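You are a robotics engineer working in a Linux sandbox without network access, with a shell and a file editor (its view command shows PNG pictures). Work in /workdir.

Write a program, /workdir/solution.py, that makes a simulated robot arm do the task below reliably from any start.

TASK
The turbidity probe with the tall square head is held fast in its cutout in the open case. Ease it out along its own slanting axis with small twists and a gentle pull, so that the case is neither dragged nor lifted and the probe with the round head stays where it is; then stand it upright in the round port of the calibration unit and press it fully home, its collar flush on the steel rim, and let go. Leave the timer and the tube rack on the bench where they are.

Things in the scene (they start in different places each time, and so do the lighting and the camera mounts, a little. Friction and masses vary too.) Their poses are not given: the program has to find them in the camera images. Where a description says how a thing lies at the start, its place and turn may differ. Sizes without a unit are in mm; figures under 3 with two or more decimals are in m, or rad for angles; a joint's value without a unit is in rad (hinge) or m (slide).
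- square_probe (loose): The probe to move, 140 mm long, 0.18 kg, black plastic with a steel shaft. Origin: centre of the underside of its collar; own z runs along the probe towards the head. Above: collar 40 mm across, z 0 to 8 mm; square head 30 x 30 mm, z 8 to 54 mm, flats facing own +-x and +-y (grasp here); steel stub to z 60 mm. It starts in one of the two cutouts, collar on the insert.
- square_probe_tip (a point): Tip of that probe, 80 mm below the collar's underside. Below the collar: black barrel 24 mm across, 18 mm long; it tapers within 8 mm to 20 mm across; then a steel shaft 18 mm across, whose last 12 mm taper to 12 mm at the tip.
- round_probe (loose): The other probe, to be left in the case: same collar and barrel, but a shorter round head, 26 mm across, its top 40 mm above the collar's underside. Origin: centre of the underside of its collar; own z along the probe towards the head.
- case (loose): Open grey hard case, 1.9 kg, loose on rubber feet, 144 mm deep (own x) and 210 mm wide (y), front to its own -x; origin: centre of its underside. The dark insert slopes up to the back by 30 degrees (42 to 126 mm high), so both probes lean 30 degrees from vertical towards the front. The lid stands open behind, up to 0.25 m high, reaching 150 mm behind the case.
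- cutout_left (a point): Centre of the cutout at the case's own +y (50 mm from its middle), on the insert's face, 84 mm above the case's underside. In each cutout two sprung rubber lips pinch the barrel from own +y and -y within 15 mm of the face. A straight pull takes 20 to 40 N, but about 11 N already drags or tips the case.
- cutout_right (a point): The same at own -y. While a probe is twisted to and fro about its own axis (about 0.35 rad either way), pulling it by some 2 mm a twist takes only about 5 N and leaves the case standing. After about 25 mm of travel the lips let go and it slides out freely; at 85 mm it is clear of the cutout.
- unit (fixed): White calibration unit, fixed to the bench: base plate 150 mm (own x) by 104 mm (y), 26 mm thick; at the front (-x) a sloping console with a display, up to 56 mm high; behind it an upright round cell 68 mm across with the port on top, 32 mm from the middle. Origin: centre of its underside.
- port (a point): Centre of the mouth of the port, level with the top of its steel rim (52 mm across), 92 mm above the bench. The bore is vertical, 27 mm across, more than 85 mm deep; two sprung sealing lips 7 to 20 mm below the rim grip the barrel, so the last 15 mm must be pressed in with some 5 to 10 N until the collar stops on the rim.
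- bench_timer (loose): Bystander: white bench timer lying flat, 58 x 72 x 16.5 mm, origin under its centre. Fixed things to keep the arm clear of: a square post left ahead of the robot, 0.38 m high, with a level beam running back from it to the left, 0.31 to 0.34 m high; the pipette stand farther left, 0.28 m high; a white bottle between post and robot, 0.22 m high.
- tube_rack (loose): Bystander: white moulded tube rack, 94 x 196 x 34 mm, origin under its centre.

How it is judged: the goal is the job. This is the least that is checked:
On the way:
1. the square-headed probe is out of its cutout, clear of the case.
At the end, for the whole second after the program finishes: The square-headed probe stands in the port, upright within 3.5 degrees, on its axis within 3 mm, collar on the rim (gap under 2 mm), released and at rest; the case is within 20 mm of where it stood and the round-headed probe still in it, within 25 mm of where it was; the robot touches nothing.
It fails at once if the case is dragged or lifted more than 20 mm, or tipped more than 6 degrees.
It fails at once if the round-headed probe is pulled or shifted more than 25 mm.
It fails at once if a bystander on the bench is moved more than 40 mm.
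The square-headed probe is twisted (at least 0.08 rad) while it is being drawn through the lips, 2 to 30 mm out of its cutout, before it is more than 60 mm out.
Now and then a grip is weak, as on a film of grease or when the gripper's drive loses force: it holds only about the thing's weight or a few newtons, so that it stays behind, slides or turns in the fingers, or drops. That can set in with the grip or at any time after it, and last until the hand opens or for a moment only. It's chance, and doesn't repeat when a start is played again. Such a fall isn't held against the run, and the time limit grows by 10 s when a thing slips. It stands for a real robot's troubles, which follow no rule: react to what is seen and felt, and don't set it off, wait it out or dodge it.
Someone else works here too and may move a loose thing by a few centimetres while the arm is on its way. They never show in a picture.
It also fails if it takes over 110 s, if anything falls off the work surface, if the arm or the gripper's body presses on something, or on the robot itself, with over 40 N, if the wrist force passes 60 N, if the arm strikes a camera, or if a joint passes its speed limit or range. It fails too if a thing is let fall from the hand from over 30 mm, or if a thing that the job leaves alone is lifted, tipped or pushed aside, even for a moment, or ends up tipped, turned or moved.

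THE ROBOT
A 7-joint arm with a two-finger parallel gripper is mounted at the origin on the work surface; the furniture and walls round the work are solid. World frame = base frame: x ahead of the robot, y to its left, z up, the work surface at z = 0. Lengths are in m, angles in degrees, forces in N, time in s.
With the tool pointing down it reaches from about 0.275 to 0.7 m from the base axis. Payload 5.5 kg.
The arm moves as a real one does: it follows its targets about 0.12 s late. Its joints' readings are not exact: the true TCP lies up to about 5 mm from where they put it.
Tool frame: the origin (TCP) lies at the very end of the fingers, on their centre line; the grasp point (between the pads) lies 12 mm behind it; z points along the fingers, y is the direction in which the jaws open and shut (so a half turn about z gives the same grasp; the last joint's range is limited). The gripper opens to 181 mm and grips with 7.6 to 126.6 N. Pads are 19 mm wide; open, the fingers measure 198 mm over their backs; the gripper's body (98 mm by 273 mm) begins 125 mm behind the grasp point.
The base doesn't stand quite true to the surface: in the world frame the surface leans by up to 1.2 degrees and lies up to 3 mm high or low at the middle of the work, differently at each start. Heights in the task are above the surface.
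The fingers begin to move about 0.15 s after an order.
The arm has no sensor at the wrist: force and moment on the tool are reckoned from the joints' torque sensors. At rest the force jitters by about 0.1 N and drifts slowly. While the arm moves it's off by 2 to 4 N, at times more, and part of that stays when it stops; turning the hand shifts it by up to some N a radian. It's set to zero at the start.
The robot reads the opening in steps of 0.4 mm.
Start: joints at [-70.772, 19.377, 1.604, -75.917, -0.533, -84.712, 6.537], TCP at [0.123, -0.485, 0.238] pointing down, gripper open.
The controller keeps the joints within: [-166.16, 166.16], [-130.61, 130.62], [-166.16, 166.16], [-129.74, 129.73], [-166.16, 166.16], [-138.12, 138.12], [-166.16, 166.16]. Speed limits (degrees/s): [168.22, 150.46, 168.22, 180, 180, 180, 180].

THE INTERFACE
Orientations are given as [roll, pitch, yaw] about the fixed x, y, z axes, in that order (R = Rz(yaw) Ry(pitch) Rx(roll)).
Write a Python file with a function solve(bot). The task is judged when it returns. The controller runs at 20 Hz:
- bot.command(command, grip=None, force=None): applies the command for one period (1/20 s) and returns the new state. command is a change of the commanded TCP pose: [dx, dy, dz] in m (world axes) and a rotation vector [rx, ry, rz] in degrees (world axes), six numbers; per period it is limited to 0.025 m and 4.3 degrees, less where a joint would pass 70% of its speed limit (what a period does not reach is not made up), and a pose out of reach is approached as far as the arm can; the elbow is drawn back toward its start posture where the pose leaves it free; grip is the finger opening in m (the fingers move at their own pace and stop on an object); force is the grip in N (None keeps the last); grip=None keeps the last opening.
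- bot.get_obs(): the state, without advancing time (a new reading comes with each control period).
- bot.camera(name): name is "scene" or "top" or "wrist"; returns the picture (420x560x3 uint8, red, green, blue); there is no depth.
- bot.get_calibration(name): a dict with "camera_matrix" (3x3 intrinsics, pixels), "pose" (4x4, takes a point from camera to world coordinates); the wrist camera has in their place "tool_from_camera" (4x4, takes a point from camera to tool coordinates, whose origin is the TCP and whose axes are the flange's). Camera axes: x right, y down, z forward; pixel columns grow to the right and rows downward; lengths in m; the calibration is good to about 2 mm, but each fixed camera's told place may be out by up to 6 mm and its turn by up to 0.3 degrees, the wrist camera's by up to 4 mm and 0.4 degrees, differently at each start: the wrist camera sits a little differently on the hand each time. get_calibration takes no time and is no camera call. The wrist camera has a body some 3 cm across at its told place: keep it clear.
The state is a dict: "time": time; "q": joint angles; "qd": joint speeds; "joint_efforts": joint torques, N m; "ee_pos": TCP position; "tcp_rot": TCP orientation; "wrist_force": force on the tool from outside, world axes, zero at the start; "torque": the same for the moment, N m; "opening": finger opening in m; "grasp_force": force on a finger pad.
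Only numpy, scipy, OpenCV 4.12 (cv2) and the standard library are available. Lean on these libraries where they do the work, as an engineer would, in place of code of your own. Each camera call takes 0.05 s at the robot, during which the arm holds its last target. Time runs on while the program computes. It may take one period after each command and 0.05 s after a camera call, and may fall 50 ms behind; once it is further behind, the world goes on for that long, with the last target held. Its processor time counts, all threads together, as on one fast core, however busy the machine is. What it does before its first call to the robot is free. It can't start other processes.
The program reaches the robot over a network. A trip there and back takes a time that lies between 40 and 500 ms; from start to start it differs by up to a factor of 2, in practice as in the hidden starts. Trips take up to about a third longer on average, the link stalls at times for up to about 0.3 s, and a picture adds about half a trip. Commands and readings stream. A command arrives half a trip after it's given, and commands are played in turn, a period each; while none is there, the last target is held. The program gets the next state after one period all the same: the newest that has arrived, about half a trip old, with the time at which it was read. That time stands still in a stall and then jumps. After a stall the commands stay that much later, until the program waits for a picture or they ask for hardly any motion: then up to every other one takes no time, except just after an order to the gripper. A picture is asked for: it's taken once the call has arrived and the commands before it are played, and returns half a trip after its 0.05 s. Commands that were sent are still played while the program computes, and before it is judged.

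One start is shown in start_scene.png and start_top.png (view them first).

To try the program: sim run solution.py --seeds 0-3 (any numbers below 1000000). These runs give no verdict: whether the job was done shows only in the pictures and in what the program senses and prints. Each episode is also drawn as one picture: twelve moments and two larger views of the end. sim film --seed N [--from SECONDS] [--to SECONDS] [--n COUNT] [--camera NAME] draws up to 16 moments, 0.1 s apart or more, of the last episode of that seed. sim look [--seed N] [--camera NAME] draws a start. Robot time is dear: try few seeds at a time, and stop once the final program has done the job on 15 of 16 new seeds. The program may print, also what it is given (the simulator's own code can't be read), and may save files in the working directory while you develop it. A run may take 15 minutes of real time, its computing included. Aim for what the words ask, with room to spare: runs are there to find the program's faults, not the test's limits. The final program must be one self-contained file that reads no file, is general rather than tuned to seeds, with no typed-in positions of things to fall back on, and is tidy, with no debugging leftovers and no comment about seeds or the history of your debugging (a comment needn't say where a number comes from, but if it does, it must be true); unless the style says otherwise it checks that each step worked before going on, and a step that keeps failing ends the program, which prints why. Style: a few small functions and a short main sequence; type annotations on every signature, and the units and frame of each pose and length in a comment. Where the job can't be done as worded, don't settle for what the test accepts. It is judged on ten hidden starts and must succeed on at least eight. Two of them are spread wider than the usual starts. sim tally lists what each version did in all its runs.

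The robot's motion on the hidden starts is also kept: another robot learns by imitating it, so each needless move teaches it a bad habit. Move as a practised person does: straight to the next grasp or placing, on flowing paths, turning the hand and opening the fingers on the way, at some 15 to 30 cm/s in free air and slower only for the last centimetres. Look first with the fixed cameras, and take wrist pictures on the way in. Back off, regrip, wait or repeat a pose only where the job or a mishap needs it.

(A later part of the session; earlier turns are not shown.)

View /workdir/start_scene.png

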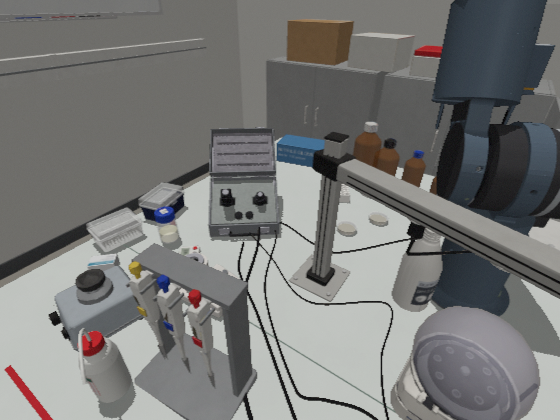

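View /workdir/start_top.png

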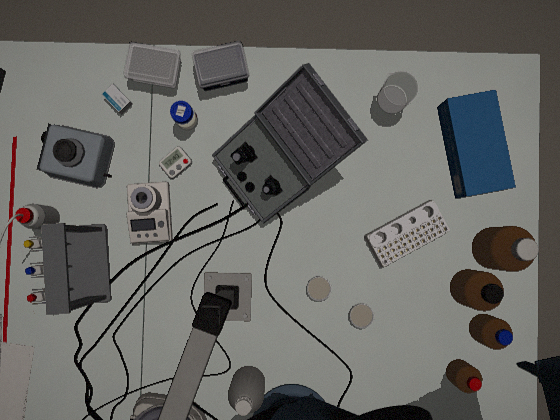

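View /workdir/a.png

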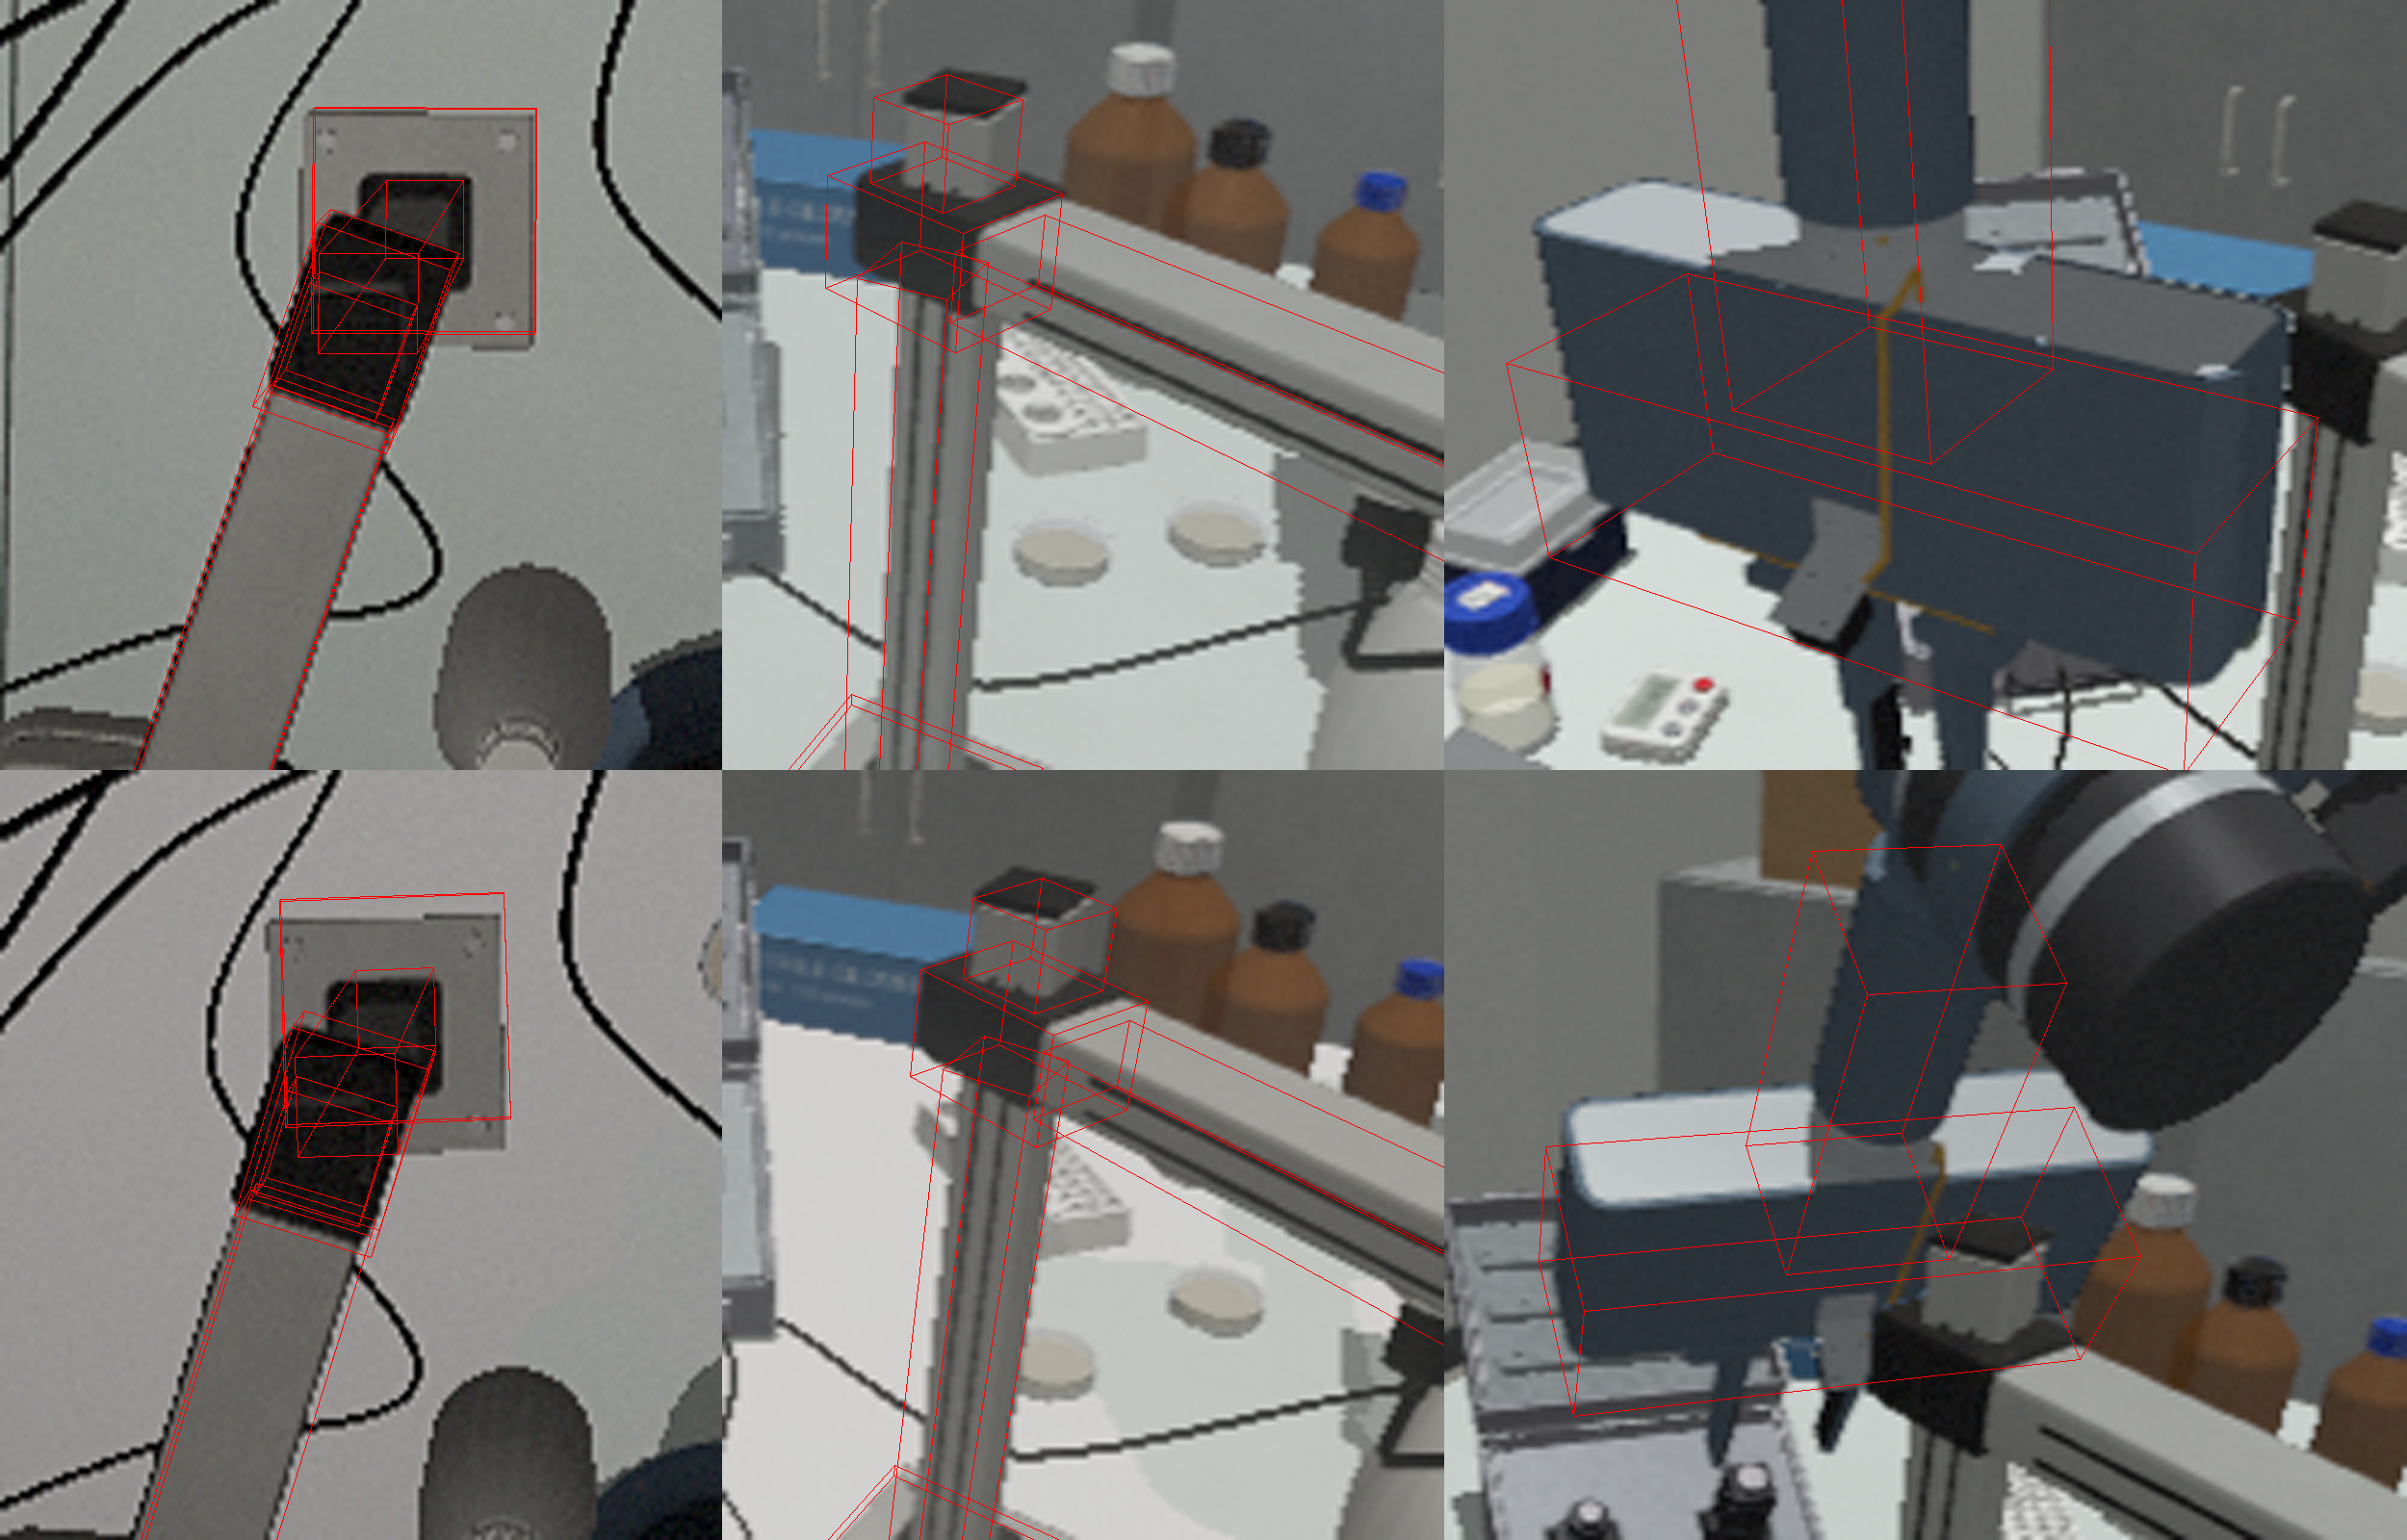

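```bash
cd /workdir; cat > solution.py <<'E'
"""Ease the square-headed probe out of its case and seat it in the calibration unit's port.

Lengths are in m, angles in rad, forces in N, times in s. A pose is a 4x4 matrix that takes points
from a thing's own frame to the world frame, unless a comment names another parent frame.
"""
from dataclasses import dataclass
from itertools import product
from typing import Any, Callable, Sequence

import cv2
import numpy as np
from scipy.interpolate import BPoly
from scipy.ndimage import map_coordinates
from scipy.optimize import least_squares
from scipy.spatial.transform import Rotation

Array = np.ndarray
Vector = Sequence[float] | Array
Shape = list[tuple[Array, int]]  # convex parts, far ones first: (corners in own frame, grey level)

cv2.setNumThreads(1)


class Failure(Exception):
    """A step did not work."""


class Dropped(Failure):
    """The probe is no longer between the fingers."""


# ---------------------------------------------------------------- geometry

def frame(shift: Vector = (0, 0, 0), turn: Vector = (0, 0, 0)) -> Array:
    """Pose from a translation and a rotation vector."""
    pose = np.eye(4)
    pose[:3, :3] = cv2.Rodrigues(np.array(turn, dtype=float))[0]
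    pose[:3, 3] = shift
    return pose


def apply(pose: Array, points: Vector) -> Array:
    """Points (..., 3) of the pose's own frame, in its parent frame."""
    return points @ pose[:3, :3].T + pose[:3, 3]


def within(pose: Array, points: Array) -> Array:
    """Points (..., 3) of the pose's parent frame, in its own frame."""
    return (points - pose[:3, 3]) @ pose[:3, :3]


def turn_between(start: Array, end: Array) -> Array:
    """Rotation vector, parent axes, that turns one pose into the other."""
    return Rotation.from_matrix(end[:3, :3] @ start[:3, :3].T).as_rotvec()


def grid(*axes: Vector) -> Array:
    """Every combination of the given values, one per row."""
    return np.array(list(product(*axes)), dtype=float)


def span(limit: float, step: float) -> Array:
    """Values from -limit to limit."""
    return np.arange(-limit, limit + step / 2, step)


def block(length: float, width: float, heights: Vector, x: float = 0, y: float = 0) -> Array:
    """Corners of a level rectangle (length along x) at each of the heights."""
    return grid((x - length / 2, x + length / 2), (y - width / 2, y + width / 2), heights)


def drum(diameter: float, heights: Vector, x: float = 0, y: float = 0) -> Array:
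    """Points round a level circle at each of the heights."""
    return np.vstack([arc(diameter, (x, y, z), 0, 3.0, 24)[0] for z in heights])


# An outline is a (2, n, 3) array: n edge points, and the same moved 1 mm to the edge's bright side.

def arc(diameter: float, centre: Vector, middle: float, half: float, count: int, bright: int = 1) -> Array:
    """Outline of a level arc over the angles middle +- half; bright is 1 outside, -1 inside."""
    angles = middle + np.linspace(-half, half, count)
    outward = np.c_[np.cos(angles), np.sin(angles), np.zeros(count)]
    return np.stack([centre + outward * (diameter / 2 + step) for step in (0, 0.001 * bright)])


def line(start: Vector, end: Vector, bright: Vector, count: int) -> Array:
    """Outline of a straight edge; `bright` is the unit vector to its bright side."""
    points = np.linspace(start, end, count)
    return np.stack([points, points + 0.001 * np.array(bright)])


# ---------------------------------------------------------------- the things and the robot

INSERT = frame((0, 0, 0.084), (0, -np.pi / 6, 0))  # middle of the insert's face, case frame
CUTOUT_Y = 0.05        # the cutouts lie at +- this y, insert frame
HEAD_WIDTH = 0.030
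COLLAR_TOP = 0.008     # probe frame
STUB_Z = 0.060         # top of the square probe, probe frame
TIP_Z = -0.080         # its tip, probe frame
LIPS_TRAVEL = 0.026    # along the probe: the cutout's lips have let go
CLEAR_TRAVEL = 0.092   # along the probe: its tip is clear of the cutout
PORT_HEIGHT = 0.092    # rim above the bench
BEAM = frame(turn=(0, 0, -0.33))  # the beam runs along this frame's -x, post frame

FLIP = frame(turn=(np.pi, 0, 0))  # TCP pointing along -z, wrist camera on the +x side
GRASP_Z = 0.016        # TCP when grasping, probe frame
LOOK_Z = 0.095         # TCP for the picture on the way in, probe frame
HOVER = 0.028          # tip above the rim for the picture of the port
PORT_YAW = -1.55       # the hand's long side lies along the lane between post and pipette stand
TIP_HEIGHT = 0.135     # carried tip, world z: over the other probe and the things on the bench
OPENING = 0.066
GRIP_FORCE = 70.0
PRESS_GRIP = 20.0      # light enough to slip before the press can overload the wrist
HOME_FORCE = 15.0      # more than the port's lips resist with
TRIES = 4

PERIOD = 0.05
ACCELERATION = 0.5     # m/s^2
STIFFNESS = 2500.0     # N/m, of the arm across the tool
SHOULDER = np.array([0, 0, 0.322])  # world frame
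WRIST = np.array([0, 0, -0.456])    # tool frame
WRIST_REACH = (0.412, 0.80)         # shoulder to wrist, elbow folded and stretched
HAND_BOXES = np.array([[(0, 0, -0.204), (0.049, 0.137, 0.067)],       # body: (middle, half size), tool frame
                       [(0, 0, -0.33), (0.045, 0.045, 0.06)],         # neck
                       [(0.072, 0, -0.243), (0.02, 0.02, 0.02)]])     # camera
MARGIN = 0.02          # kept between the hand and the post or beam


def case_shape(side: int) -> Shape:
    """The insert with both probes, case frame; the square one is at own +y if `side` is 1."""
    parts = [(block(0.13, 0.18, [0]), 110)] + [(drum(0.023, [0], -0.05, y), 20) for y in (0.016, -0.016)]
    for y in (CUTOUT_Y, -CUTOUT_Y):
        parts += [(drum(0.04, [0, COLLAR_TOP], 0, y), 20), (block(0.024, 0.05, [0], 0, y), 20)]
    y = side * CUTOUT_Y
    parts += [(drum(0.026, [COLLAR_TOP, 0.034], 0, -y), 20), (drum(0.014, [0.04], 0, -y), 130),
              (block(HEAD_WIDTH, HEAD_WIDTH, [COLLAR_TOP, 0.052], 0, y), 20), (drum(0.018, [STUB_Z], 0, y), 130)]
    return [(apply(INSERT, corners), grey) for corners, grey in parts]


def unit_shape() -> Shape:
    """The calibration unit with its display; the frame's origin is on the bench under the port."""
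    return [(block(0.14, 0.096, [0.04], -0.032), 180), (block(0.028, 0.058, [0.05], -0.06, 0.008), 45),
            (drum(0.068, [0.088]), 190), (drum(0.052, [PORT_HEIGHT]), 140), (drum(0.027, [PORT_HEIGHT]), 50)]


def post_shape() -> Shape:
    """The post with its foot, beam and black clamp; the frame's origin is on the bench under the post."""
    return [(block(0.2, 0.16, [0], -0.04), 160), (block(0.115, 0.115, [0.008]), 120), (block(0.056, 0.056, [0.02]), 20),
            (apply(BEAM, block(0.08, 0.05, [0.34], -0.07)), 130), (apply(BEAM, block(0.07, 0.054, [0.3, 0.35], -0.005)), 20)]


def post_points() -> Array:
    """Points over the upper post, its clamp and the beam, post frame."""
    across = span(0.028, 0.028)
    return apply(BEAM, np.vstack([grid(span(0.02, 0.02), span(0.02, 0.02), (0.2, 0.24, 0.28, 0.38)),
                                  grid(np.arange(0.03, -0.25, -0.02), across, (0.305, 0.345))]))


def probe_outline() -> Array:
    """The square probe's stub, collar and head as the wrist camera sees them from own +x, probe frame."""
    return np.hstack([arc(0.0172, (0, 0, STUB_Z), np.pi, 1.9, 28, bright=-1),
                      arc(0.04, (0, 0, 0.0024), 0, 0.55, 14),
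                      line((-0.015, -0.009, 0.05), (-0.015, 0.009, 0.05), (-1, 0, 0), 10)])


def pair_outline(side: int) -> Array:
    """Both probes in their cutouts, frame of the square probe."""
    y = -2 * side * CUTOUT_Y
    return np.hstack([probe_outline(), arc(0.04, (0, y, 0.0024), 0, 0.55, 14),
                      arc(0.0136, (0, y, 0.0394), np.arctan2(y, -0.07), 1.9, 24, bright=-1)])


def finger_outline(opening: float) -> Array:
    """The fingertips, tool frame."""
    edges = []
    for side in (1, -1):
        y = side * opening / 2
        edges += [line((0.006, y, 0), (-0.006, y, 0), (0, -side, 0), 8),
                  line((-0.009, y, -0.003), (-0.009, y, -0.025), (-1, 0, 0), 8),
                  line((0.0099, y + side * 0.0035, 0), (0.0099, y + side * 0.006, 0), (1, 0, 0), 4)]
    return np.hstack(edges)


# ---------------------------------------------------------------- vision

@dataclass
class View:
    """A picture with the camera that took it."""
    image: Array   # log of the grey level, so that an edge is as strong in shadow as in light
    matrix: Array  # intrinsics, pixels
    pose: Array    # of the camera

    def project(self, points: Array) -> Array:
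        """Pixels of points (..., 3) given in the camera's parent frame."""
        rays = within(self.pose, points) @ self.matrix.T
        return rays[..., :2] / rays[..., 2:]

    def point_at(self, pixel: Vector, z: float) -> Array:
        """The point at height z that is seen at a pixel."""
        ray = self.pose[:3, :3] @ np.linalg.solve(self.matrix, [*pixel, 1.0])
        return self.pose[:3, 3] + ray * (z - self.pose[2, 3]) / ray[2]

    def across(self, outline: Array, offsets: Array) -> tuple[Array, Array, Array]:
        """Pixels of an outline, its unit normals there, and the image at pixel offsets along them."""
        pixels, beside = self.project(outline)
        normals = (beside - pixels) / np.linalg.norm(beside - pixels, axis=1, keepdims=True)
        spots = pixels[:, None] + offsets[:, None] * normals[:, None]
        return pixels, normals, map_coordinates(self.image, [spots[..., 1], spots[..., 0]], order=1, mode="nearest")


def match_shape(view: View, shape: Shape, guess: Array, reach: int, scale: float) -> tuple[float, Array]:
    """Slide a drawing of the shape over the scaled picture, up to `reach` pixels: correlation, pose."""
    parts = [view.project(apply(guess, corners)) * scale for corners, _ in shape]
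    low = np.floor(np.vstack(parts).min(axis=0))
    size = (np.vstack(parts).max(axis=0) - low + 2).astype(int)
    fine = np.zeros(size[::-1] * 4, np.uint8)
    for pixels, (_, grey) in zip(parts, shape):
        cv2.fillConvexPoly(fine, cv2.convexHull(np.round((pixels - low) * 4 + 1.5).astype(np.int32)), grey)
    drawing, cover = (cv2.resize(layer.astype(np.float32), size, interpolation=cv2.INTER_AREA)
                      for layer in (fine, fine > 0))
    window = cv2.warpAffine(view.image, np.c_[np.eye(2), low - reach] / scale, size + 2 * reach,
                            flags=cv2.INTER_LINEAR | cv2.WARP_INVERSE_MAP, borderMode=cv2.BORDER_REFLECT)
    scores = cv2.matchTemplate(window, np.log(drawing + 20), cv2.TM_CCOEFF_NORMED, mask=np.float32(cover > 0.99))
    _, score, _, spot = cv2.minMaxLoc(np.nan_to_num(scores, posinf=0, neginf=0))
    middle = apply(guess, shape[-1][0].mean(axis=0))
    found = view.point_at(view.project(middle) + (np.array(spot) - reach) / scale, middle[2])
    return score, frame(found - middle) @ guess


def find_shape(view: View, shape: Shape, guess: Array, yaws: Vector, reach: int, scale: float) -> tuple[float, Array]:
    """Best match over turns of the guess about its own z: correlation, pose."""
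    return max((match_shape(view, shape, guess @ frame(turn=(0, 0, yaw)), reach, scale) for yaw in yaws),
               key=lambda match: match[0])


def fit_outline(view: View, outline: Array, pose_of: Callable[[Array], Array], spread: Vector,
                starts: Array, signed: bool = True) -> tuple[float, Array]:
    """Fit a pose's parameters (zero, give or take `spread`) to the picture's edges.

    Refines the best row of `starts`. Returns the share of the outline that lies on an edge, and the pose.
    """
    def steps(samples: Array, gap: int) -> Array:
        change = samples[:, gap:] - samples[:, :-gap]
        return change if signed else np.abs(change)

    def misses(trial: Array) -> Array:
        gaps = ((view.project(apply(pose_of(trial), outline[0])) - edges) * normals).sum(axis=1)
        return np.r_[gaps * seen, 0.5 * trial / spread]

    trials = np.hstack([apply(pose_of(start), outline) for start in starts])
    contrast = steps(view.across(trials, np.array([-1.5, 1.5]))[2], 1)
    values = starts[np.tanh(contrast / 0.3).reshape(len(starts), -1).sum(axis=1).argmax()]
    for reach in (3.0, 3.0, 2.0, 1.5):
        offsets = span(reach + 1, 0.25)
        pixels, normals, samples = view.across(apply(pose_of(values), outline), offsets)
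        change = steps(np.exp(samples), 8)
        weights = np.clip(change - 0.7 * change.max(axis=1, keepdims=True), 1e-9, None)
        edges = pixels + normals * (weights @ offsets[4:-4] / weights.sum(axis=1))[:, None]
        seen = steps(samples, 8).max(axis=1) > 0.04
        fit = least_squares(misses, values, loss="soft_l1", f_scale=0.4, x_scale=spread, max_nfev=10)
        values = fit.x
    return float(np.mean(seen & (np.abs(fit.fun[:len(seen)]) < 0.8))), pose_of(values)


@dataclass
class Bench:
    """What is known of the bench, world frame."""
    cutout: Array     # pose of the square probe when seated in the case
    side: int         # 1 if that cutout is at the case's own +y, else -1
    port: Array       # centre of the port's mouth
    obstacles: Array  # points on the post and its beam


def survey(view: View) -> Bench:
    """Find the case, the unit and the post in the top picture."""
    def find(name: str, shapes: list[Shape], yaws: Vector) -> tuple[Array, int]:
        _, rough = find_shape(view, shapes[0], frame(view.point_at(view.matrix[:2, 2], 0)), yaws, 90, 0.5)
        matches = [find_shape(view, shape, rough, span(0.16, 0.04), 6, 1.0) for shape in shapes]
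        best = int(np.argmax([score for score, _ in matches]))
        if matches[best][0] < 0.5:
            raise Failure(f"the {name} is not in the top picture")
        return matches[best][1], best

    case, index = find("case", [case_shape(1), case_shape(-1)], span(1.6, 0.2))
    unit, _ = find("calibration unit", [unit_shape()], span(1.2, 0.2))
    post, _ = find("post", [post_shape()], [0])
    side = (1, -1)[index]
    return Bench(case @ INSERT @ frame((0, side * CUTOUT_Y, 0)), side,
                 apply(unit, (0, 0, PORT_HEIGHT)), apply(post, post_points()))


def find_cutout(view: View, bench: Bench) -> Array | None:
    """Pose of the seated square probe from a wrist picture of the case, which may have been moved."""
    for side in (bench.side, -bench.side):
        case = bench.cutout @ np.linalg.inv(INSERT @ frame((0, bench.side * CUTOUT_Y, 0)))
        _, case = find_shape(view, case_shape(side), case, span(0.3, 0.075), 48, 0.5)
        guess = case @ INSERT @ frame((0, side * CUTOUT_Y, 0))
        share, cutout = fit_outline(
            view, pair_outline(side), lambda p: guess @ frame(p[:3], p[3] * INSERT[2, :3] + (*p[4:], 0)),
            (0.01, 0.01, 0.01, 0.1, 0.015, 0.015),
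            grid(span(0.0045, 0.0015), span(0.003, 0.0015), span(0.012, 0.006), span(0.06, 0.03), [0], [0]))
        if share > 0.75:
            bench.side = side
            return cutout
    return None


def find_probe(view: View, guess: Array, sideways: float, tilt: float = 0) -> Array | None:
    """Pose of the square probe in a wrist picture.

    It may be off the guess by `sideways` along own y, slid along its axis, and tilted about its head by `tilt`.
    """
    head = np.array([0, 0, 0.035])

    def pose_of(p: Array) -> Array:
        return guess @ frame(head + p[:3], (0, p[3], 0)) @ frame(-head)

    spread = (0.005, sideways + 0.001, 0.02, tilt + 1e-4)
    for slides, tilts in ((span(0.005, 0.005), [0]), (np.arange(-0.035, 0.012, 0.005), span(tilt, 0.1))):
        share, pose = fit_outline(view, probe_outline(), pose_of, spread,
                                  grid(span(0.0075, 0.0015), span(sideways, 0.0015), slides, tilts))
        if share > 0.72:
            return pose
    return None


def find_port(view: View, guess: Array) -> Array | None:
    """Centre of the port's mouth, from the arcs of rim and bore that show beyond the held probe."""
    outline = np.hstack([arc(0.052, (0, 0, 0), PORT_YAW, 1.5, 36), arc(0.027, (0, 0, 0), PORT_YAW, 0.8, 16)])
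    share, pose = fit_outline(view, outline, lambda p: frame(guess + p), (0.02, 0.02, 0.002),
                              grid(span(0.018, 0.001), span(0.018, 0.001), [0]), signed=False)
    return pose[:3, 3] if share > 0.5 else None


# ---------------------------------------------------------------- motion

def curve(start: Array, goal: Array, via: Sequence[Array] = (), count: int = 24) -> Array:
    """TCP poses along the Bezier curve with control points `via`, turning smoothly on the way."""
    part = np.linspace(0, 1, count)
    poses = np.tile(np.eye(4), (count, 1, 1))
    poses[:, :3, 3] = BPoly(np.array([start[:3, 3], *via, goal[:3, 3]])[:, None], [0, 1])(part)
    turns = np.outer(part ** 2 * (3 - 2 * part), turn_between(start, goal))
    poses[:, :3, :3] = Rotation.from_rotvec(turns).as_matrix() @ start[:3, :3]
    return poses


def timed(poses: Array, speed: float, first: float = 0, last: float = 0) -> list[Array]:
    """Resample TCP poses to one per period; top, first and last speeds in m/s."""
    turns = Rotation.from_matrix(poses[:, :3, :3])
    gaps = np.maximum(np.linalg.norm(np.diff(poses[:, :3, 3], axis=0), axis=1),
                      speed * (turns[1:] * turns[:-1].inv()).magnitude()) + 1e-7  # turns at up to 1 rad/s
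    along = np.r_[0, gaps.cumsum()]
    fine = np.linspace(0, along[-1], 400)
    pace = np.minimum(speed, np.sqrt(np.minimum(first ** 2 + 2 * ACCELERATION * fine,
                                                last ** 2 + 2 * ACCELERATION * fine[::-1])))
    times = np.r_[0, (2 * np.diff(fine) / (pace[1:] + pace[:-1])).cumsum()]
    ticks = np.interp(np.linspace(0, times[-1], int(times[-1] / PERIOD) + 2)[1:], times, fine)
    result = np.tile(np.eye(4), (len(ticks), 1, 1))
    result[:, :3, :3] = Slerp(along, turns)(ticks).as_matrix()
    result[:, :3, 3] = make_interp_spline(along, poses[:, :3, 3], k=1)(ticks)
    return list(result)


def slack(poses: Sequence[Array], obstacles: Array) -> float:
    """Least room that TCP poses leave, beyond the margin to the obstacles and within the arm's reach."""
    local = np.array([within(pose, obstacles) for pose in poses])
    outside = np.abs(local[..., None, :] - HAND_BOXES[:, 0]) - HAND_BOXES[:, 1]
    gap = (np.linalg.norm(outside.clip(0), axis=-1) + outside.max(axis=-1).clip(None, 0)).min()
    reach = np.linalg.norm([apply(pose, WRIST) - SHOULDER for pose in poses], axis=1)
    return min(gap - MARGIN, reach.min() - WRIST_REACH[0], WRIST_REACH[1] - reach.max())


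class Arm:
    """The robot, with its newest state and the TCP pose last commanded."""

    def __init__(self, bot: Any) -> None:
        self.bot = bot
        self.state = bot.get_obs()
        self.target = self.pose
        self.mount = np.array(bot.get_calibration("wrist")["tool_from_camera"])  # camera pose, tool frame
        self.zero = np.zeros(3)  # force reading without contact, world axes
        self.squeeze = GRIP_FORCE
        self.holding = False

    @property
    def pose(self) -> Array:
        """Measured TCP pose."""
        return frame(self.state["ee_pos"], Rotation.from_euler("xyz", self.state["tcp_rot"], True).as_rotvec())

    @property
    def force(self) -> Array:
        """Contact force on the tool, world axes."""
        return self.state["wrist_force"] - self.zero

    @property
    def firm(self) -> bool:
        """Whether the fingers press on something as wide as the head, as hard as ordered."""
        return abs(self.state["opening"] - HEAD_WIDTH) < 0.003 and self.state["grasp_force"] > 0.7 * self.squeeze

    def stray(self, axis: Array) -> Array:
        """How far the TCP is off the z axis of a pose, counting what contact holds back; that pose's axes."""
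        return within(axis, self.state["ee_pos"] - self.force / STIFFNESS) * (1, 1, 0)

    def step(self, target: Array, grip: float | None = None) -> None:
        """Command a TCP pose, and perhaps a finger opening, for one period."""
        change = np.r_[target[:3, 3] - self.target[:3, 3], np.degrees(turn_between(self.target, target))]
        self.state = self.bot.command(change, grip=grip, force=self.squeeze)
        self.target = target
        if self.holding and self.state["opening"] < HEAD_WIDTH - 0.005:
            self.holding = False
            raise Dropped("the probe slid out of the fingers")

    def hold(self, seconds: float, grip: float | None = None) -> None:
        """Stand still."""
        for _ in range(round(seconds / PERIOD)):
            self.step(self.target, grip)

    def follow(self, poses: list[Array], grip: float | None = None, axis: Array | None = None,
               limit: float = 25.0) -> bool:
        """Run through TCP poses, steering onto the z axis of `axis` if given; False if the force passes `limit`."""
        shift = np.zeros(3)
        for pose in poses:
            if axis is not None:
                shift -= 0.07 * axis[:3, :3] @ self.stray(axis)
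            self.step(frame(shift) @ pose, grip)
            if np.linalg.norm(self.force) > limit:
                return False
        return True

    def move(self, goal: Array, speed: float, via: Sequence[Array] = (), grip: float | None = None) -> None:
        """Move through free air to a TCP pose."""
        if not self.follow(timed(curve(self.target, goal, via), speed), grip):
            raise Failure("the hand ran into something")

    def look(self, camera: str = "wrist", settle: bool = False) -> View:
        """Take a picture. With `settle`, a first call lets the queued commands play and the arm come to rest."""
        if settle:
            self.bot.camera(camera)
        grey = cv2.cvtColor(self.bot.camera(camera), cv2.COLOR_RGB2GRAY)
        self.state = self.bot.get_obs()
        if settle and np.linalg.norm(self.state["ee_pos"] - self.target[:3, 3]) > 0.006:
            self.target = self.pose  # the controller does not make up what it could not reach
        told = self.bot.get_calibration(camera)
        pose = self.pose @ self.mount if camera == "wrist" else np.array(told["pose"])
        return View(np.log(grey.astype(np.float32) + 20), np.array(told["camera_matrix"]), pose)


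# ---------------------------------------------------------------- the steps of the job

def calibrate_wrist(arm: Arm) -> None:
    """Correct the wrist camera's told place and roll by where it sees the fingertips."""
    view = arm.look()
    view.pose = told = arm.mount
    share, error = fit_outline(view, finger_outline(arm.state["opening"]),
                               lambda p: frame(p[:3]) @ told @ frame(turn=(0, 0, p[3])) @ np.linalg.inv(told),
                               (0.004, 0.004, 0.004, 0.007),
                               grid(span(0.007, 0.001), span(0.007, 0.001), span(0.003, 0.003), [0]))
    if share < 0.7:
        raise Failure("the fingertips are not in the wrist picture")
    arm.mount = np.linalg.inv(error) @ told


def plan_grasp(bench: Bench) -> Array:
    """TCP pose in the probe's frame: along the probe, or leaning upright just enough for the elbow and the post."""
    grasps = [frame((0, 0, GRASP_Z + 0.012), (0, lean, 0)) @ frame((0, 0, -0.012)) @ FLIP
              for lean in np.arange(0, 0.3, 0.035)]
    return max(grasps, key=lambda grasp: min(0, slack(
        [bench.cutout @ frame((0, 0, out)) @ grasp for out in (0, CLEAR_TRAVEL / 2, CLEAR_TRAVEL + 0.02)], bench.obstacles)))


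def approach(arm: Arm, bench: Bench) -> None:
    """Bring the open hand over the square probe and find its cutout from there."""
    for _ in range(TRIES):
        goal = bench.cutout @ frame((0, 0, LOOK_Z - GRASP_Z)) @ plan_grasp(bench)
        start, way = arm.target[:3, 3], goal[:3, 3] - arm.target[:3, 3]
        bow = np.linalg.norm(way) * np.array([0.07, -0.03, 0.1])  # up, and out from the base and the post
        arm.move(goal, 0.28, [start + 0.3 * way + bow, start + 0.8 * way + bow], OPENING)
        arm.hold(0.15)
        cutout = find_cutout(arm.look(), bench)
        if cutout is None:
            seen = survey(arm.look("top"))
            bench.cutout, bench.side = seen.cutout, seen.side
            continue
        moved = np.linalg.norm(within(bench.cutout, cutout[:3, 3])[:2])
        bench.cutout = cutout
        if moved < 0.02:
            return
    raise Failure("the probes cannot be made out in the wrist picture")


def close_on(arm: Arm, probe: Array, grasp: Array) -> Array | None:
    """Put the open fingers round the head, centre them by sight and close them. Returns the probe's pose."""
    goal = probe @ grasp
    above = max(0, within(probe, arm.target[:3, 3])[2] - GRASP_Z)
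    arm.move(goal, 0.12, [goal[:3, 3] + 0.8 * above * probe[:3, 2]], OPENING)
    probe = find_probe(arm.look(settle=True), probe, sideways=0.009)
    if probe is None:
        return None
    arm.zero, arm.squeeze = arm.state["wrist_force"], GRIP_FORCE
    arm.move(probe @ grasp, 0.02, grip=HEAD_WIDTH + 0.014)
    arm.hold(0.55, 0.0)
    return probe


def twist_out(arm: Arm, probe: Array, travel: float) -> bool:
    """Twist the held probe to and fro while drawing it `travel` along its axis. False if the grip gave way."""
    axis = probe @ frame((0, within(probe, arm.state["ee_pos"])[1], 0))
    hand = np.linalg.inv(axis) @ arm.target
    # Joint friction throws the TCP aside whenever the twist reverses, so each sense of turning
    # has its own offset (probe axes), trimmed by what is measured while turning that way.
    offsets = {-1: np.zeros(3), 1: np.array([0, -0.0045, 0.0008])}
    offset, sense, angle, rate, out, firm = np.zeros(3), -1, 0.0, 0.0, 0.0, arm.firm
    for _ in range(round(25 / PERIOD)):
        firm = firm and arm.firm
        if (out >= travel or not firm) and sense < 0 and -0.07 < angle <= 0:
            return firm
        if sense * angle > 0.32:
            sense = -sense
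        rate += np.clip(0.07 * sense - rate, -0.05, 0.05)  # rad per period
        angle += rate
        if firm and out < travel and abs(rate) > 0.06 and sense * angle > -0.25:
            pull = -arm.force @ axis[:3, 2]
            out += 0.00026 * np.clip((10 - pull) / 3, 0, 1)
        spin = arm.state["qd"][6]  # degrees/s; the last joint turns against the probe's z
        if abs(spin) > 45:
            measured, stray = -int(np.sign(spin)), arm.stray(axis)
            offsets[measured] -= 0.08 * stray
            offsets[-measured] -= 0.02 * stray
        offset += 0.6 * (offsets[sense] - offset)
        arm.step(axis @ frame(offset + (0, 0, out), (0, 0, angle)) @ hand)
    raise Failure("the probe does not come loose under a gentle pull")


def free_probe(arm: Arm, bench: Bench, probe: Array) -> Array:
    """Grasp the probe and ease it through the lips, regripping if it slips. Returns its pose, tool frame."""
    for _ in range(TRIES):
        grasp = plan_grasp(bench)
        seen = close_on(arm, probe, grasp)
        if seen is None:
            approach(arm, bench)
            probe = bench.cutout
            continue
        out = max(0, within(bench.cutout, seen[:3, 3])[2] if probe is not bench.cutout else 0)
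        bench.cutout = seen @ frame((0, 0, -out))
        firm = twist_out(arm, seen, LIPS_TRAVEL - out)
        view = arm.look()
        expected = arm.pose @ np.linalg.inv(grasp)
        probe = find_probe(view, expected, sideways=0.0015)
        if probe is None:
            raise Failure("the probe is not seen between the fingers")
        if firm and within(expected, probe[:3, 3])[2] > -0.005:
            arm.holding = True
            return np.linalg.inv(grasp)
        print("The grip is weak: taking hold again.")
        arm.hold(0.3, OPENING)
        probe = bench.cutout @ frame(within(bench.cutout, probe[:3, 3]))
    raise Failure("no grip on the probe holds")


def hand_at_port(port: Array, held: Array, height: float) -> Array:
    """TCP pose that stands the held probe (pose in the tool frame) upright, its collar `height` over the port."""
    return frame(port + (0, 0, height), (0, 0, PORT_YAW)) @ np.linalg.inv(held)


def carry(arm: Arm, bench: Bench, held: Array) -> None:
    """Draw the loosened probe clear and take it over the port by the shortest arc that has room."""
    along = bench.cutout[:3, 2]
    clear = frame((CLEAR_TRAVEL - LIPS_TRAVEL) * along) @ arm.target
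    goal = hand_at_port(bench.port, held, HOVER - TIP_Z)

    def via(bow: Array) -> list[Array]:
        return [clear[:3, 3] + 0.06 * along, (clear[:3, 3] + goal[:3, 3]) / 2 + bow, goal[:3, 3] + (0, 0, 0.025)]

    def merit(bow: Array) -> float:
        poses = curve(clear, goal, via(bow), 16)
        tips = (poses @ held @ (0, 0, TIP_Z, 1))[:, :3]
        away = np.minimum(*(np.linalg.norm((tips - end)[:, :2], axis=1) for end in tips[[0, -1]])) > 0.055
        room = min(0, slack(poses[1:-1], bench.obstacles), tips[away, 2].min(initial=1) - TIP_HEIGHT)
        return 30 * room - np.linalg.norm(bow)

    bow = max(grid(np.arange(-0.05, 0.26, 0.05), [0], np.arange(0.04, 0.25, 0.04)), key=merit)
    axis = bench.cutout @ frame(within(bench.cutout, arm.state["ee_pos"]))
    if not (arm.follow(timed(curve(arm.target, clear), 0.08, last=0.08), axis=axis, limit=16)
            and arm.follow(timed(curve(arm.target, goal, via(bow)), 0.25, first=0.08))):
        raise Failure("the probe caught on something on its way to the port")


def press_home(arm: Arm, seat: Array) -> bool:
    """Lower the probe into the port until it stops; `seat` is the TCP pose expected then. True if it is home."""
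    axis = frame(seat[:3, 3])

    def lower(height: float, speed: float, first: float, last: float) -> bool:
        goal = frame((0, 0, seat[2, 3] + height - arm.target[2, 3])) @ arm.target
        return arm.follow(timed(curve(arm.target, goal), speed, first, last), axis=axis, limit=HOME_FORCE)

    mouth = frame((0, 0, 0.004 - TIP_Z)) @ seat
    moving = arm.follow(timed(curve(arm.target, mouth, [mouth[:3, 3] + (0, 0, 0.018)]), 0.06, last=0.05))
    arm.squeeze = PRESS_GRIP
    moving = (moving and lower(0.028, 0.07, 0.05, 0.02) and lower(0.007, 0.02, 0.02, 0.005)
              and lower(-0.04, 0.0045, 0.0045, 0.0045))
    return not moving and arm.force[2] > 0.7 * HOME_FORCE and arm.state["ee_pos"][2] < seat[2, 3] + 0.01


def seat_probe(arm: Arm, bench: Bench, held: Array) -> Array:
    """Line the held probe up with the port by sight and press it home. Returns its pose when home."""
    for _ in range(TRIES):
        view = arm.look(settle=True)
        probe, port = find_probe(view, arm.pose @ held, sideways=0, tilt=0.5), find_port(view, bench.port)
        if probe is None or port is None:
            raise Failure(f"the {'held probe' if probe is None else 'port'} cannot be made out in the wrist picture")
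        held, arm.zero = np.linalg.inv(arm.pose) @ probe, arm.state["wrist_force"]
        if press_home(arm, hand_at_port(port, held, 0)):
            return frame(port, (0, 0, PORT_YAW))
        print("The probe did not go home: lifting it to line it up again.")
        arm.squeeze = GRIP_FORCE
        arm.follow(timed(curve(arm.target, hand_at_port(port, held, HOVER - TIP_Z)), 0.08), limit=50)
    raise Failure("the probe does not go into the port")


def let_go(arm: Arm, home: Array) -> None:
    """Ease off, open the fingers, withdraw, and see that the probe stands in the port."""
    arm.holding = False
    arm.step(frame((0, 0, arm.state["ee_pos"][2] - arm.target[2, 3])) @ arm.target, OPENING)
    arm.hold(0.25)
    arm.follow(timed(curve(arm.target, frame((0, 0, 0.075)) @ arm.target), 0.15), limit=50)
    probe = find_probe(arm.look(settle=True), home, sideways=0.0045)
    if probe is None or probe[2, 3] > home[2, 3] + 0.01:
        raise Failure("the probe is not seen standing home in the port")


def solve(bot: Any) -> None:
    """Do the job, or print why it had to stop."""
    arm = Arm(bot)
    try:
        bench = survey(arm.look("top"))
        calibrate_wrist(arm)
        approach(arm, bench)
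        held = free_probe(arm, bench, bench.cutout)
        carry(arm, bench, held)
        let_go(arm, seat_probe(arm, bench, held))
        print("The probe is home in the port.")
    except Failure as reason:
        print(f"Stopped: {reason}.")
E
sed -i 's/^from scipy.interpolate import BPoly/from scipy.interpolate import BPoly, make_interp_spline/; s/^from scipy.spatial.transform import Rotation/from scipy.spatial.transform import Rotation, Slerp/' solution.py
cat > off.py <<'E'
from lg import *
exec(open('solution.py').read())
import time
class Fake:
    def __init__(s,seed): s.o0,s.L,s.P=load('r%d'%seed); s.i=0; s.o=s.o0
    def get_obs(s): return s.o
    def get_calibration(s,n): return [p[2] for p in s.P if p[0]==n][0]
    def camera(s,n): s.o=s.P[s.i][3]; return s.P[s.i][1]
def lk(arm,i): arm.bot.i=i; return arm.look(arm.bot.P[i][0])
_fo=fit_outline
def fit_outline(*a,**k):
    t=time.time(); r=_fo(*a,**k); print('   fit %.2f %.0fms'%(r[0],1e3*(time.time()-t)),r[1][:3,3]); return r
def tv(D,c='top'): return View(np.log(cv2.cvtColor(D[c],cv2.COLOR_RGB2GRAY).astype('f4')+20),D[c+'_cal']['camera_matrix'],D[c+'_cal']['pose'])
E
cat > plan_test.py <<'E'
from off import *
class Ideal:
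    def __init__(s): s.T=frame((.123,-.485,.238),Rotation.from_euler('xyz',[180,0,-75.7],True).as_rotvec()); s.log=[]
    def get_obs(s): return dict(ee_pos=s.T[:3,3].copy(),tcp_rot=Rotation.from_matrix(s.T[:3,:3]).as_euler('xyz',True),wrist_force=np.zeros(3),opening=.03)
    def get_calibration(s,n): return dict(tool_from_camera=np.eye(4))
    def command(s,c,grip=None,force=None):
        assert np.linalg.norm(c[3:])<4.3 and np.linalg.norm(c[:3])<.025
        p=s.T[:3,3]+c[:3]; s.T=frame(turn=np.radians(c[3:]))@s.T; s.T[:3,3]=p; s.log.append(s.T.copy()); return s.get_obs()
def gap(P,ob):
    global WRIST_REACH
    w=WRIST_REACH; WRIST_REACH=(-9,9); g=slack(P,ob)+MARGIN; WRIST_REACH=w; return g
import off
def gap(P,ob):
    w=off.WRIST_REACH; off.WRIST_REACH=(-9,9); g=slack(P,ob)+MARGIN; off.WRIST_REACH=w; return g
if __name__=='__main__':
  ob=apply(frame((.312,.168,0)),post_points())
  for x,y,yaw,side in [(.6,.06,-42,1),(.6,.06,-42,-1),(.56,.1,-30,1),(.56,.1,-45,-1),(.56,.1,-56,1),(.56,.02,-30,-1),(.54,0,-22,-1),(.54,.12,-40,1),(.54,.12,-40,-1),(.65,.12,-60,1)]:
    for port in [(.39,.35),(.46,.29),(.53,.33),(.62,.39)]:
        b=Bench(frame((x,y,0),(0,0,np.radians(yaw)))@INSERT@frame((0,side*.05,0)),side,np.r_[port,.092],ob)
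        bot=Ideal(); arm=Arm(bot); arm.look=lambda *a,**k:None; off.find_cutout=lambda v,b:b.cutout
        approach(arm,b); g=plan_grasp(b); A=list(bot.log)
        arm.move(b.cutout@frame((0,0,.026))@g,.1); bot.log=[]; t=time.time(); carry(arm,b,np.linalg.inv(g)); t=time.time()-t; C=np.array(bot.log)
        R=np.linalg.norm([apply(p,WRIST)-SHOULDER for p in A+list(C)],axis=1)
        print((x,y,yaw,side),port,'lean %.0f'%np.degrees(np.arcsin(-g[0,2])),'gapA %.3f gapC %.3f end %.3f'%(gap(A,ob),gap(C,ob),gap(C[-1:],ob)),'reach %.3f %.3f'%(R.min(),R.max()),'zmax %.3f xmax %.2f T %.1f %.1f cpu %.2f'%(C[:,2,3].max(),C[:,0,3].max(),len(A)/20,len(C)/20,t))
E
python3 plan_test.py; python3 - <<'E'
from off import *
for i in range(12):
    v=tv(load(i)); t=time.time(); b=survey(v); t=time.time()-t
    print(i,b.side,b.cutout[:3,3],b.port,b.obstacles[16],'%.2f'%t,[round(find_shape(v,s,frame(v.point_at((280,210),0)),y,90,.5)[0],2) for s,y in ((post_shape(),[0]),(unit_shape(),span(1.2,.2)))])
for s in (1,2):
    arm=Arm(Fake(s)); b=survey(lk(arm,0)); arm.bot.i=1; calibrate_wrist(arm); b.cutout=find_cutout(lk(arm,2),b); find_probe(lk(arm,4),b.cutout,.009)
    H=np.linalg.inv(plan_grasp(b)); v=lk(arm,5); find_probe(v,arm.pose@H,.0015); v=lk(arm,7); find_probe(v,arm.pose@H,0,.5); find_port(v,b.port)
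E
```

```text
(0.6, 0.06, -42, 1) (0.39, 0.35) lean -0 gapA 0.046 gapC 0.025 end 0.077 reach 0.511 0.667 zmax 0.247 xmax 0.62 T 3.6 2.6 cpu 0.03
(0.6, 0.06, -42, 1) (0.46, 0.29) lean -0 gapA 0.046 gapC 0.023 end 0.043 reach 0.511 0.667 zmax 0.247 xmax 0.62 T 3.6 2.5 cpu 0.03
(0.6, 0.06, -42, 1) (0.53, 0.33) lean -0 gapA 0.046 gapC 0.040 end 0.104 reach 0.511 0.722 zmax 0.247 xmax 0.62 T 3.6 2.5 cpu 0.03
(0.6, 0.06, -42, 1) (0.62, 0.39) lean -0 gapA 0.046 gapC 0.038 end 0.204 reach 0.511 0.812 zmax 0.233 xmax 0.62 T 3.6 2.5 cpu 0.03
(0.6, 0.06, -42, -1) (0.39, 0.35) lean -0 gapA 0.035 gapC 0.020 end 0.077 reach 0.464 0.673 zmax 0.247 xmax 0.55 T 3.2 2.9 cpu 0.03
(0.6, 0.06, -42, -1) (0.46, 0.29) lean -0 gapA 0.035 gapC 0.021 end 0.043 reach 0.464 0.674 zmax 0.262 xmax 0.55 T 3.2 2.5 cpu 0.03
(0.6, 0.06, -42, -1) (0.53, 0.33) lean -0 gapA 0.035 gapC 0.020 end 0.104 reach 0.464 0.720 zmax 0.247 xmax 0.55 T 3.2 2.5 cpu 0.03
(0.6, 0.06, -42, -1) (0.62, 0.39) lean -0 gapA 0.035 gapC 0.016 end 0.204 reach 0.464 0.812 zmax 0.233 xmax 0.62 T 3.2 2.8 cpu 0.03
(0.56, 0.1, -30, 1) (0.39, 0.35) lean 6 gapA 0.025 gapC 0.021 end 0.064 reach 0.495 0.666 zmax 0.247 xmax 0.57 T 3.6 2.6 cpu 0.03
(0.56, 0.1, -30, 1) (0.46, 0.29) lean 6 gapA 0.025 gapC 0.022 end 0.030 reach 0.495 0.661 zmax 0.233 xmax 0.57 T 3.6 2.5 cpu 0.03
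(0.56, 0.1, -30, 1) (0.53, 0.33) lean 6 gapA 0.025 gapC 0.023 end 0.092 reach 0.495 0.704 zmax 0.233 xmax 0.57 T 3.6 2.5 cpu 0.03
(0.56, 0.1, -30, 1) (0.62, 0.39) lean 6 gapA 0.025 gapC 0.022 end 0.194 reach 0.495 0.791 zmax 0.233 xmax 0.62 T 3.6 2.5 cpu 0.03
(0.56, 0.1, -45, -1) (0.39, 0.35) lean 14 gapA 0.030 gapC 0.019 end 0.046 reach 0.504 0.665 zmax 0.261 xmax 0.51 T 3.3 2.8 cpu 0.03
(0.56, 0.1, -45, -1) (0.46, 0.29) lean 14 gapA 0.030 gapC 0.013 end 0.013 reach 0.504 0.690 zmax 0.247 xmax 0.56 T 3.3 2.6 cpu 0.03
(0.56, 0.1, -45, -1) (0.53, 0.33) lean 14 gapA 0.030 gapC 0.018 end 0.076 reach 0.504 0.694 zmax 0.247 xmax 0.55 T 3.3 2.5 cpu 0.03
(0.56, 0.1, -45, -1) (0.62, 0.39) lean 14 gapA 0.030 gapC 0.023 end 0.180 reach 0.504 0.770 zmax 0.247 xmax 0.62 T 3.3 2.8 cpu 0.03
(0.56, 0.1, -56, 1) (0.39, 0.35) lean -0 gapA 0.018 gapC 0.029 end 0.077 reach 0.517 0.674 zmax 0.247 xmax 0.59 T 3.6 2.5 cpu 0.03
(0.56, 0.1, -56, 1) (0.46, 0.29) lean -0 gapA 0.018 gapC 0.032 end 0.043 reach 0.517 0.681 zmax 0.247 xmax 0.59 T 3.6 2.2 cpu 0.03
(0.56, 0.1, -56, 1) (0.53, 0.33) lean -0 gapA 0.018 gapC 0.040 end 0.104 reach 0.517 0.728 zmax 0.247 xmax 0.59 T 3.6 2.2 cpu 0.03
(0.56, 0.1, -56, 1) (0.62, 0.39) lean -0 gapA 0.018 gapC 0.040 end 0.204 reach 0.517 0.812 zmax 0.233 xmax 0.62 T 3.6 2.4 cpu 0.03
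(0.56, 0.02, -30, -1) (0.39, 0.35) lean 6 gapA 0.063 gapC 0.021 end 0.064 reach 0.423 0.635 zmax 0.291 xmax 0.52 T 3.0 3.0 cpu 0.03
(0.56, 0.02, -30, -1) (0.46, 0.29) lean 6 gapA 0.063 gapC 0.022 end 0.030 reach 0.423 0.663 zmax 0.247 xmax 0.54 T 3.0 2.8 cpu 0.03
(0.56, 0.02, -30, -1) (0.53, 0.33) lean 6 gapA 0.063 gapC 0.024 end 0.092 reach 0.423 0.698 zmax 0.247 xmax 0.53 T 3.0 2.8 cpu 0.03
(0.56, 0.02, -30, -1) (0.62, 0.39) lean 6 gapA 0.063 gapC 0.036 end 0.194 reach 0.423 0.791 zmax 0.247 xmax 0.62 T 3.0 3.1 cpu 0.03
(0.54, 0, -22, -1) (0.39, 0.35) lean 10 gapA 0.069 gapC 0.025 end 0.055 reach 0.422 0.623 zmax 0.306 xmax 0.50 T 2.9 3.2 cpu 0.03
(0.54, 0, -22, -1) (0.46, 0.29) lean 10 gapA 0.069 gapC 0.015 end 0.023 reach 0.422 0.664 zmax 0.247 xmax 0.55 T 2.9 3.0 cpu 0.03
(0.54, 0, -22, -1) (0.53, 0.33) lean 10 gapA 0.069 gapC 0.028 end 0.084 reach 0.422 0.685 zmax 0.247 xmax 0.53 T 2.9 2.9 cpu 0.03
(0.54, 0, -22, -1) (0.62, 0.39) lean 10 gapA 0.069 gapC 0.046 end 0.187 reach 0.422 0.777 zmax 0.247 xmax 0.62 T 2.9 3.2 cpu 0.03
(0.54, 0.12, -40, 1) (0.39, 0.35) lean 16 gapA 0.033 gapC 0.025 end 0.042 reach 0.531 0.664 zmax 0.233 xmax 0.55 T 3.6 2.5 cpu 0.03
(0.54, 0.12, -40, 1) (0.46, 0.29) lean 16 gapA 0.033 gapC 0.008 end 0.008 reach 0.531 0.673 zmax 0.247 xmax 0.55 T 3.6 2.5 cpu 0.03
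(0.54, 0.12, -40, 1) (0.53, 0.33) lean 16 gapA 0.033 gapC 0.026 end 0.072 reach 0.531 0.689 zmax 0.233 xmax 0.55 T 3.6 2.4 cpu 0.03
(0.54, 0.12, -40, 1) (0.62, 0.39) lean 16 gapA 0.033 gapC 0.026 end 0.177 reach 0.531 0.757 zmax 0.233 xmax 0.62 T 3.6 2.4 cpu 0.03
(0.54, 0.12, -40, -1) (0.39, 0.35) lean 16 gapA 0.021 gapC 0.016 end 0.042 reach 0.498 0.662 zmax 0.247 xmax 0.52 T 3.3 2.7 cpu 0.03
(0.54, 0.12, -40, -1) (0.46, 0.29) lean 16 gapA 0.021 gapC 0.004 end 0.008 reach 0.498 0.650 zmax 0.261 xmax 0.49 T 3.3 2.5 cpu 0.03
(0.54, 0.12, -40, -1) (0.53, 0.33) lean 16 gapA 0.021 gapC 0.016 end 0.072 reach 0.498 0.698 zmax 0.247 xmax 0.56 T 3.3 2.5 cpu 0.03
(0.54, 0.12, -40, -1) (0.62, 0.39) lean 16 gapA 0.021 gapC 0.016 end 0.177 reach 0.498 0.763 zmax 0.247 xmax 0.62 T 3.3 2.8 cpu 0.03
(0.65, 0.12, -60, 1) (0.39, 0.35) lean -0 gapA 0.097 gapC 0.067 end 0.077 reach 0.556 0.732 zmax 0.247 xmax 0.68 T 3.9 2.8 cpu 0.03
(0.65, 0.12, -60, 1) (0.46, 0.29) lean -0 gapA 0.097 gapC 0.043 end 0.043 reach 0.556 0.735 zmax 0.247 xmax 0.68 T 3.9 2.4 cpu 0.03
(0.65, 0.12, -60, 1) (0.53, 0.33) lean -0 gapA 0.097 gapC 0.103 end 0.104 reach 0.556 0.759 zmax 0.247 xmax 0.68 T 3.9 2.2 cpu 0.03
(0.65, 0.12, -60, 1) (0.62, 0.39) lean -0 gapA 0.097 gapC 0.141 end 0.204 reach 0.556 0.814 zmax 0.233 xmax 0.68 T 3.9 2.2 cpu 0.03
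0 1 [0.6493 0.0609 0.084 ] [0.5911 0.3696 0.092 ] [0.3177 0.1669 0.2   ] 0.26 [0.82, 0.68]
1 1 [0.6185 0.1462 0.084 ] [0.5527 0.3634 0.092 ] [0.3144 0.1761 0.2   ] 0.25 [0.82, 0.69]
2 1 [0.6229 0.066  0.084 ] [0.6029 0.3749 0.092 ] [0.3176 0.1651 0.2   ] 0.25 [0.83, 0.64]
3 -1 [ 0.5323 -0.012   0.084 ] [0.3965 0.349  0.092 ] [0.3102 0.1617 0.2   ] 0.25 [0.82, 0.68]
4 1 [0.6612 0.0874 0.084 ] [0.5914 0.2819 0.092 ] [0.3128 0.1729 0.2   ] 0.26 [0.83, 0.69]
5 1 [0.6524 0.1142 0.084 ] [0.4648 0.3054 0.092 ] [0.3148 0.1632 0.2   ] 0.25 [0.8, 0.68]
6 -1 [0.5656 0.0019 0.084 ] [0.538  0.3468 0.092 ] [0.3179 0.1657 0.2   ] 0.25 [0.8, 0.71]
7 -1 [0.5685 0.0566 0.084 ] [0.5325 0.2901 0.092 ] [0.3138 0.1623 0.2   ] 0.26 [0.83, 0.72]
8 -1 [0.5541 0.0562 0.084 ] [0.5278 0.3786 0.092 ] [0.316  0.1675 0.2   ] 0.26 [0.83, 0.74]
9 -1 [ 0.6002 -0.0025  0.084 ] [0.5306 0.3693 0.092 ] [0.324  0.1748 0.2   ] 0.28 [0.83, 0.72]
10 -1 [ 0.5908 -0.0009  0.084 ] [0.5233 0.2986 0.092 ] [0.3164 0.1692 0.2   ] 0.30 [0.81, 0.75]
11 1 [0.6012 0.0821 0.084 ] [0.5276 0.3313 0.092 ] [0.3071 0.168  0.2   ] 0.27 [0.83, 0.69]
   fit 1.00 29ms [-0.0022 -0.0005 -0.001 ]
   fit 1.00 36ms [0.6253 0.1445 0.0819]
   fit 1.00 17ms [0.6225 0.1447 0.0792]
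   fit 0.96 6ms [0.6094 0.1504 0.1053]
   fit 0.98 4ms [0.5513 0.3638 0.1974]
   fit 1.00 30ms [0.5574 0.3599 0.0906]
   fit 1.00 25ms [-0.0033  0.0033  0.0002]
   fit 1.00 35ms [0.6186 0.0711 0.0813]
   fit 1.00 16ms [0.619  0.0722 0.0817]
   fit 0.77 5ms [0.6095 0.0814 0.1074]
   fit 0.85 4ms [0.6003 0.3657 0.2004]
   fit 0.79 30ms [0.5968 0.3723 0.097 ]
```

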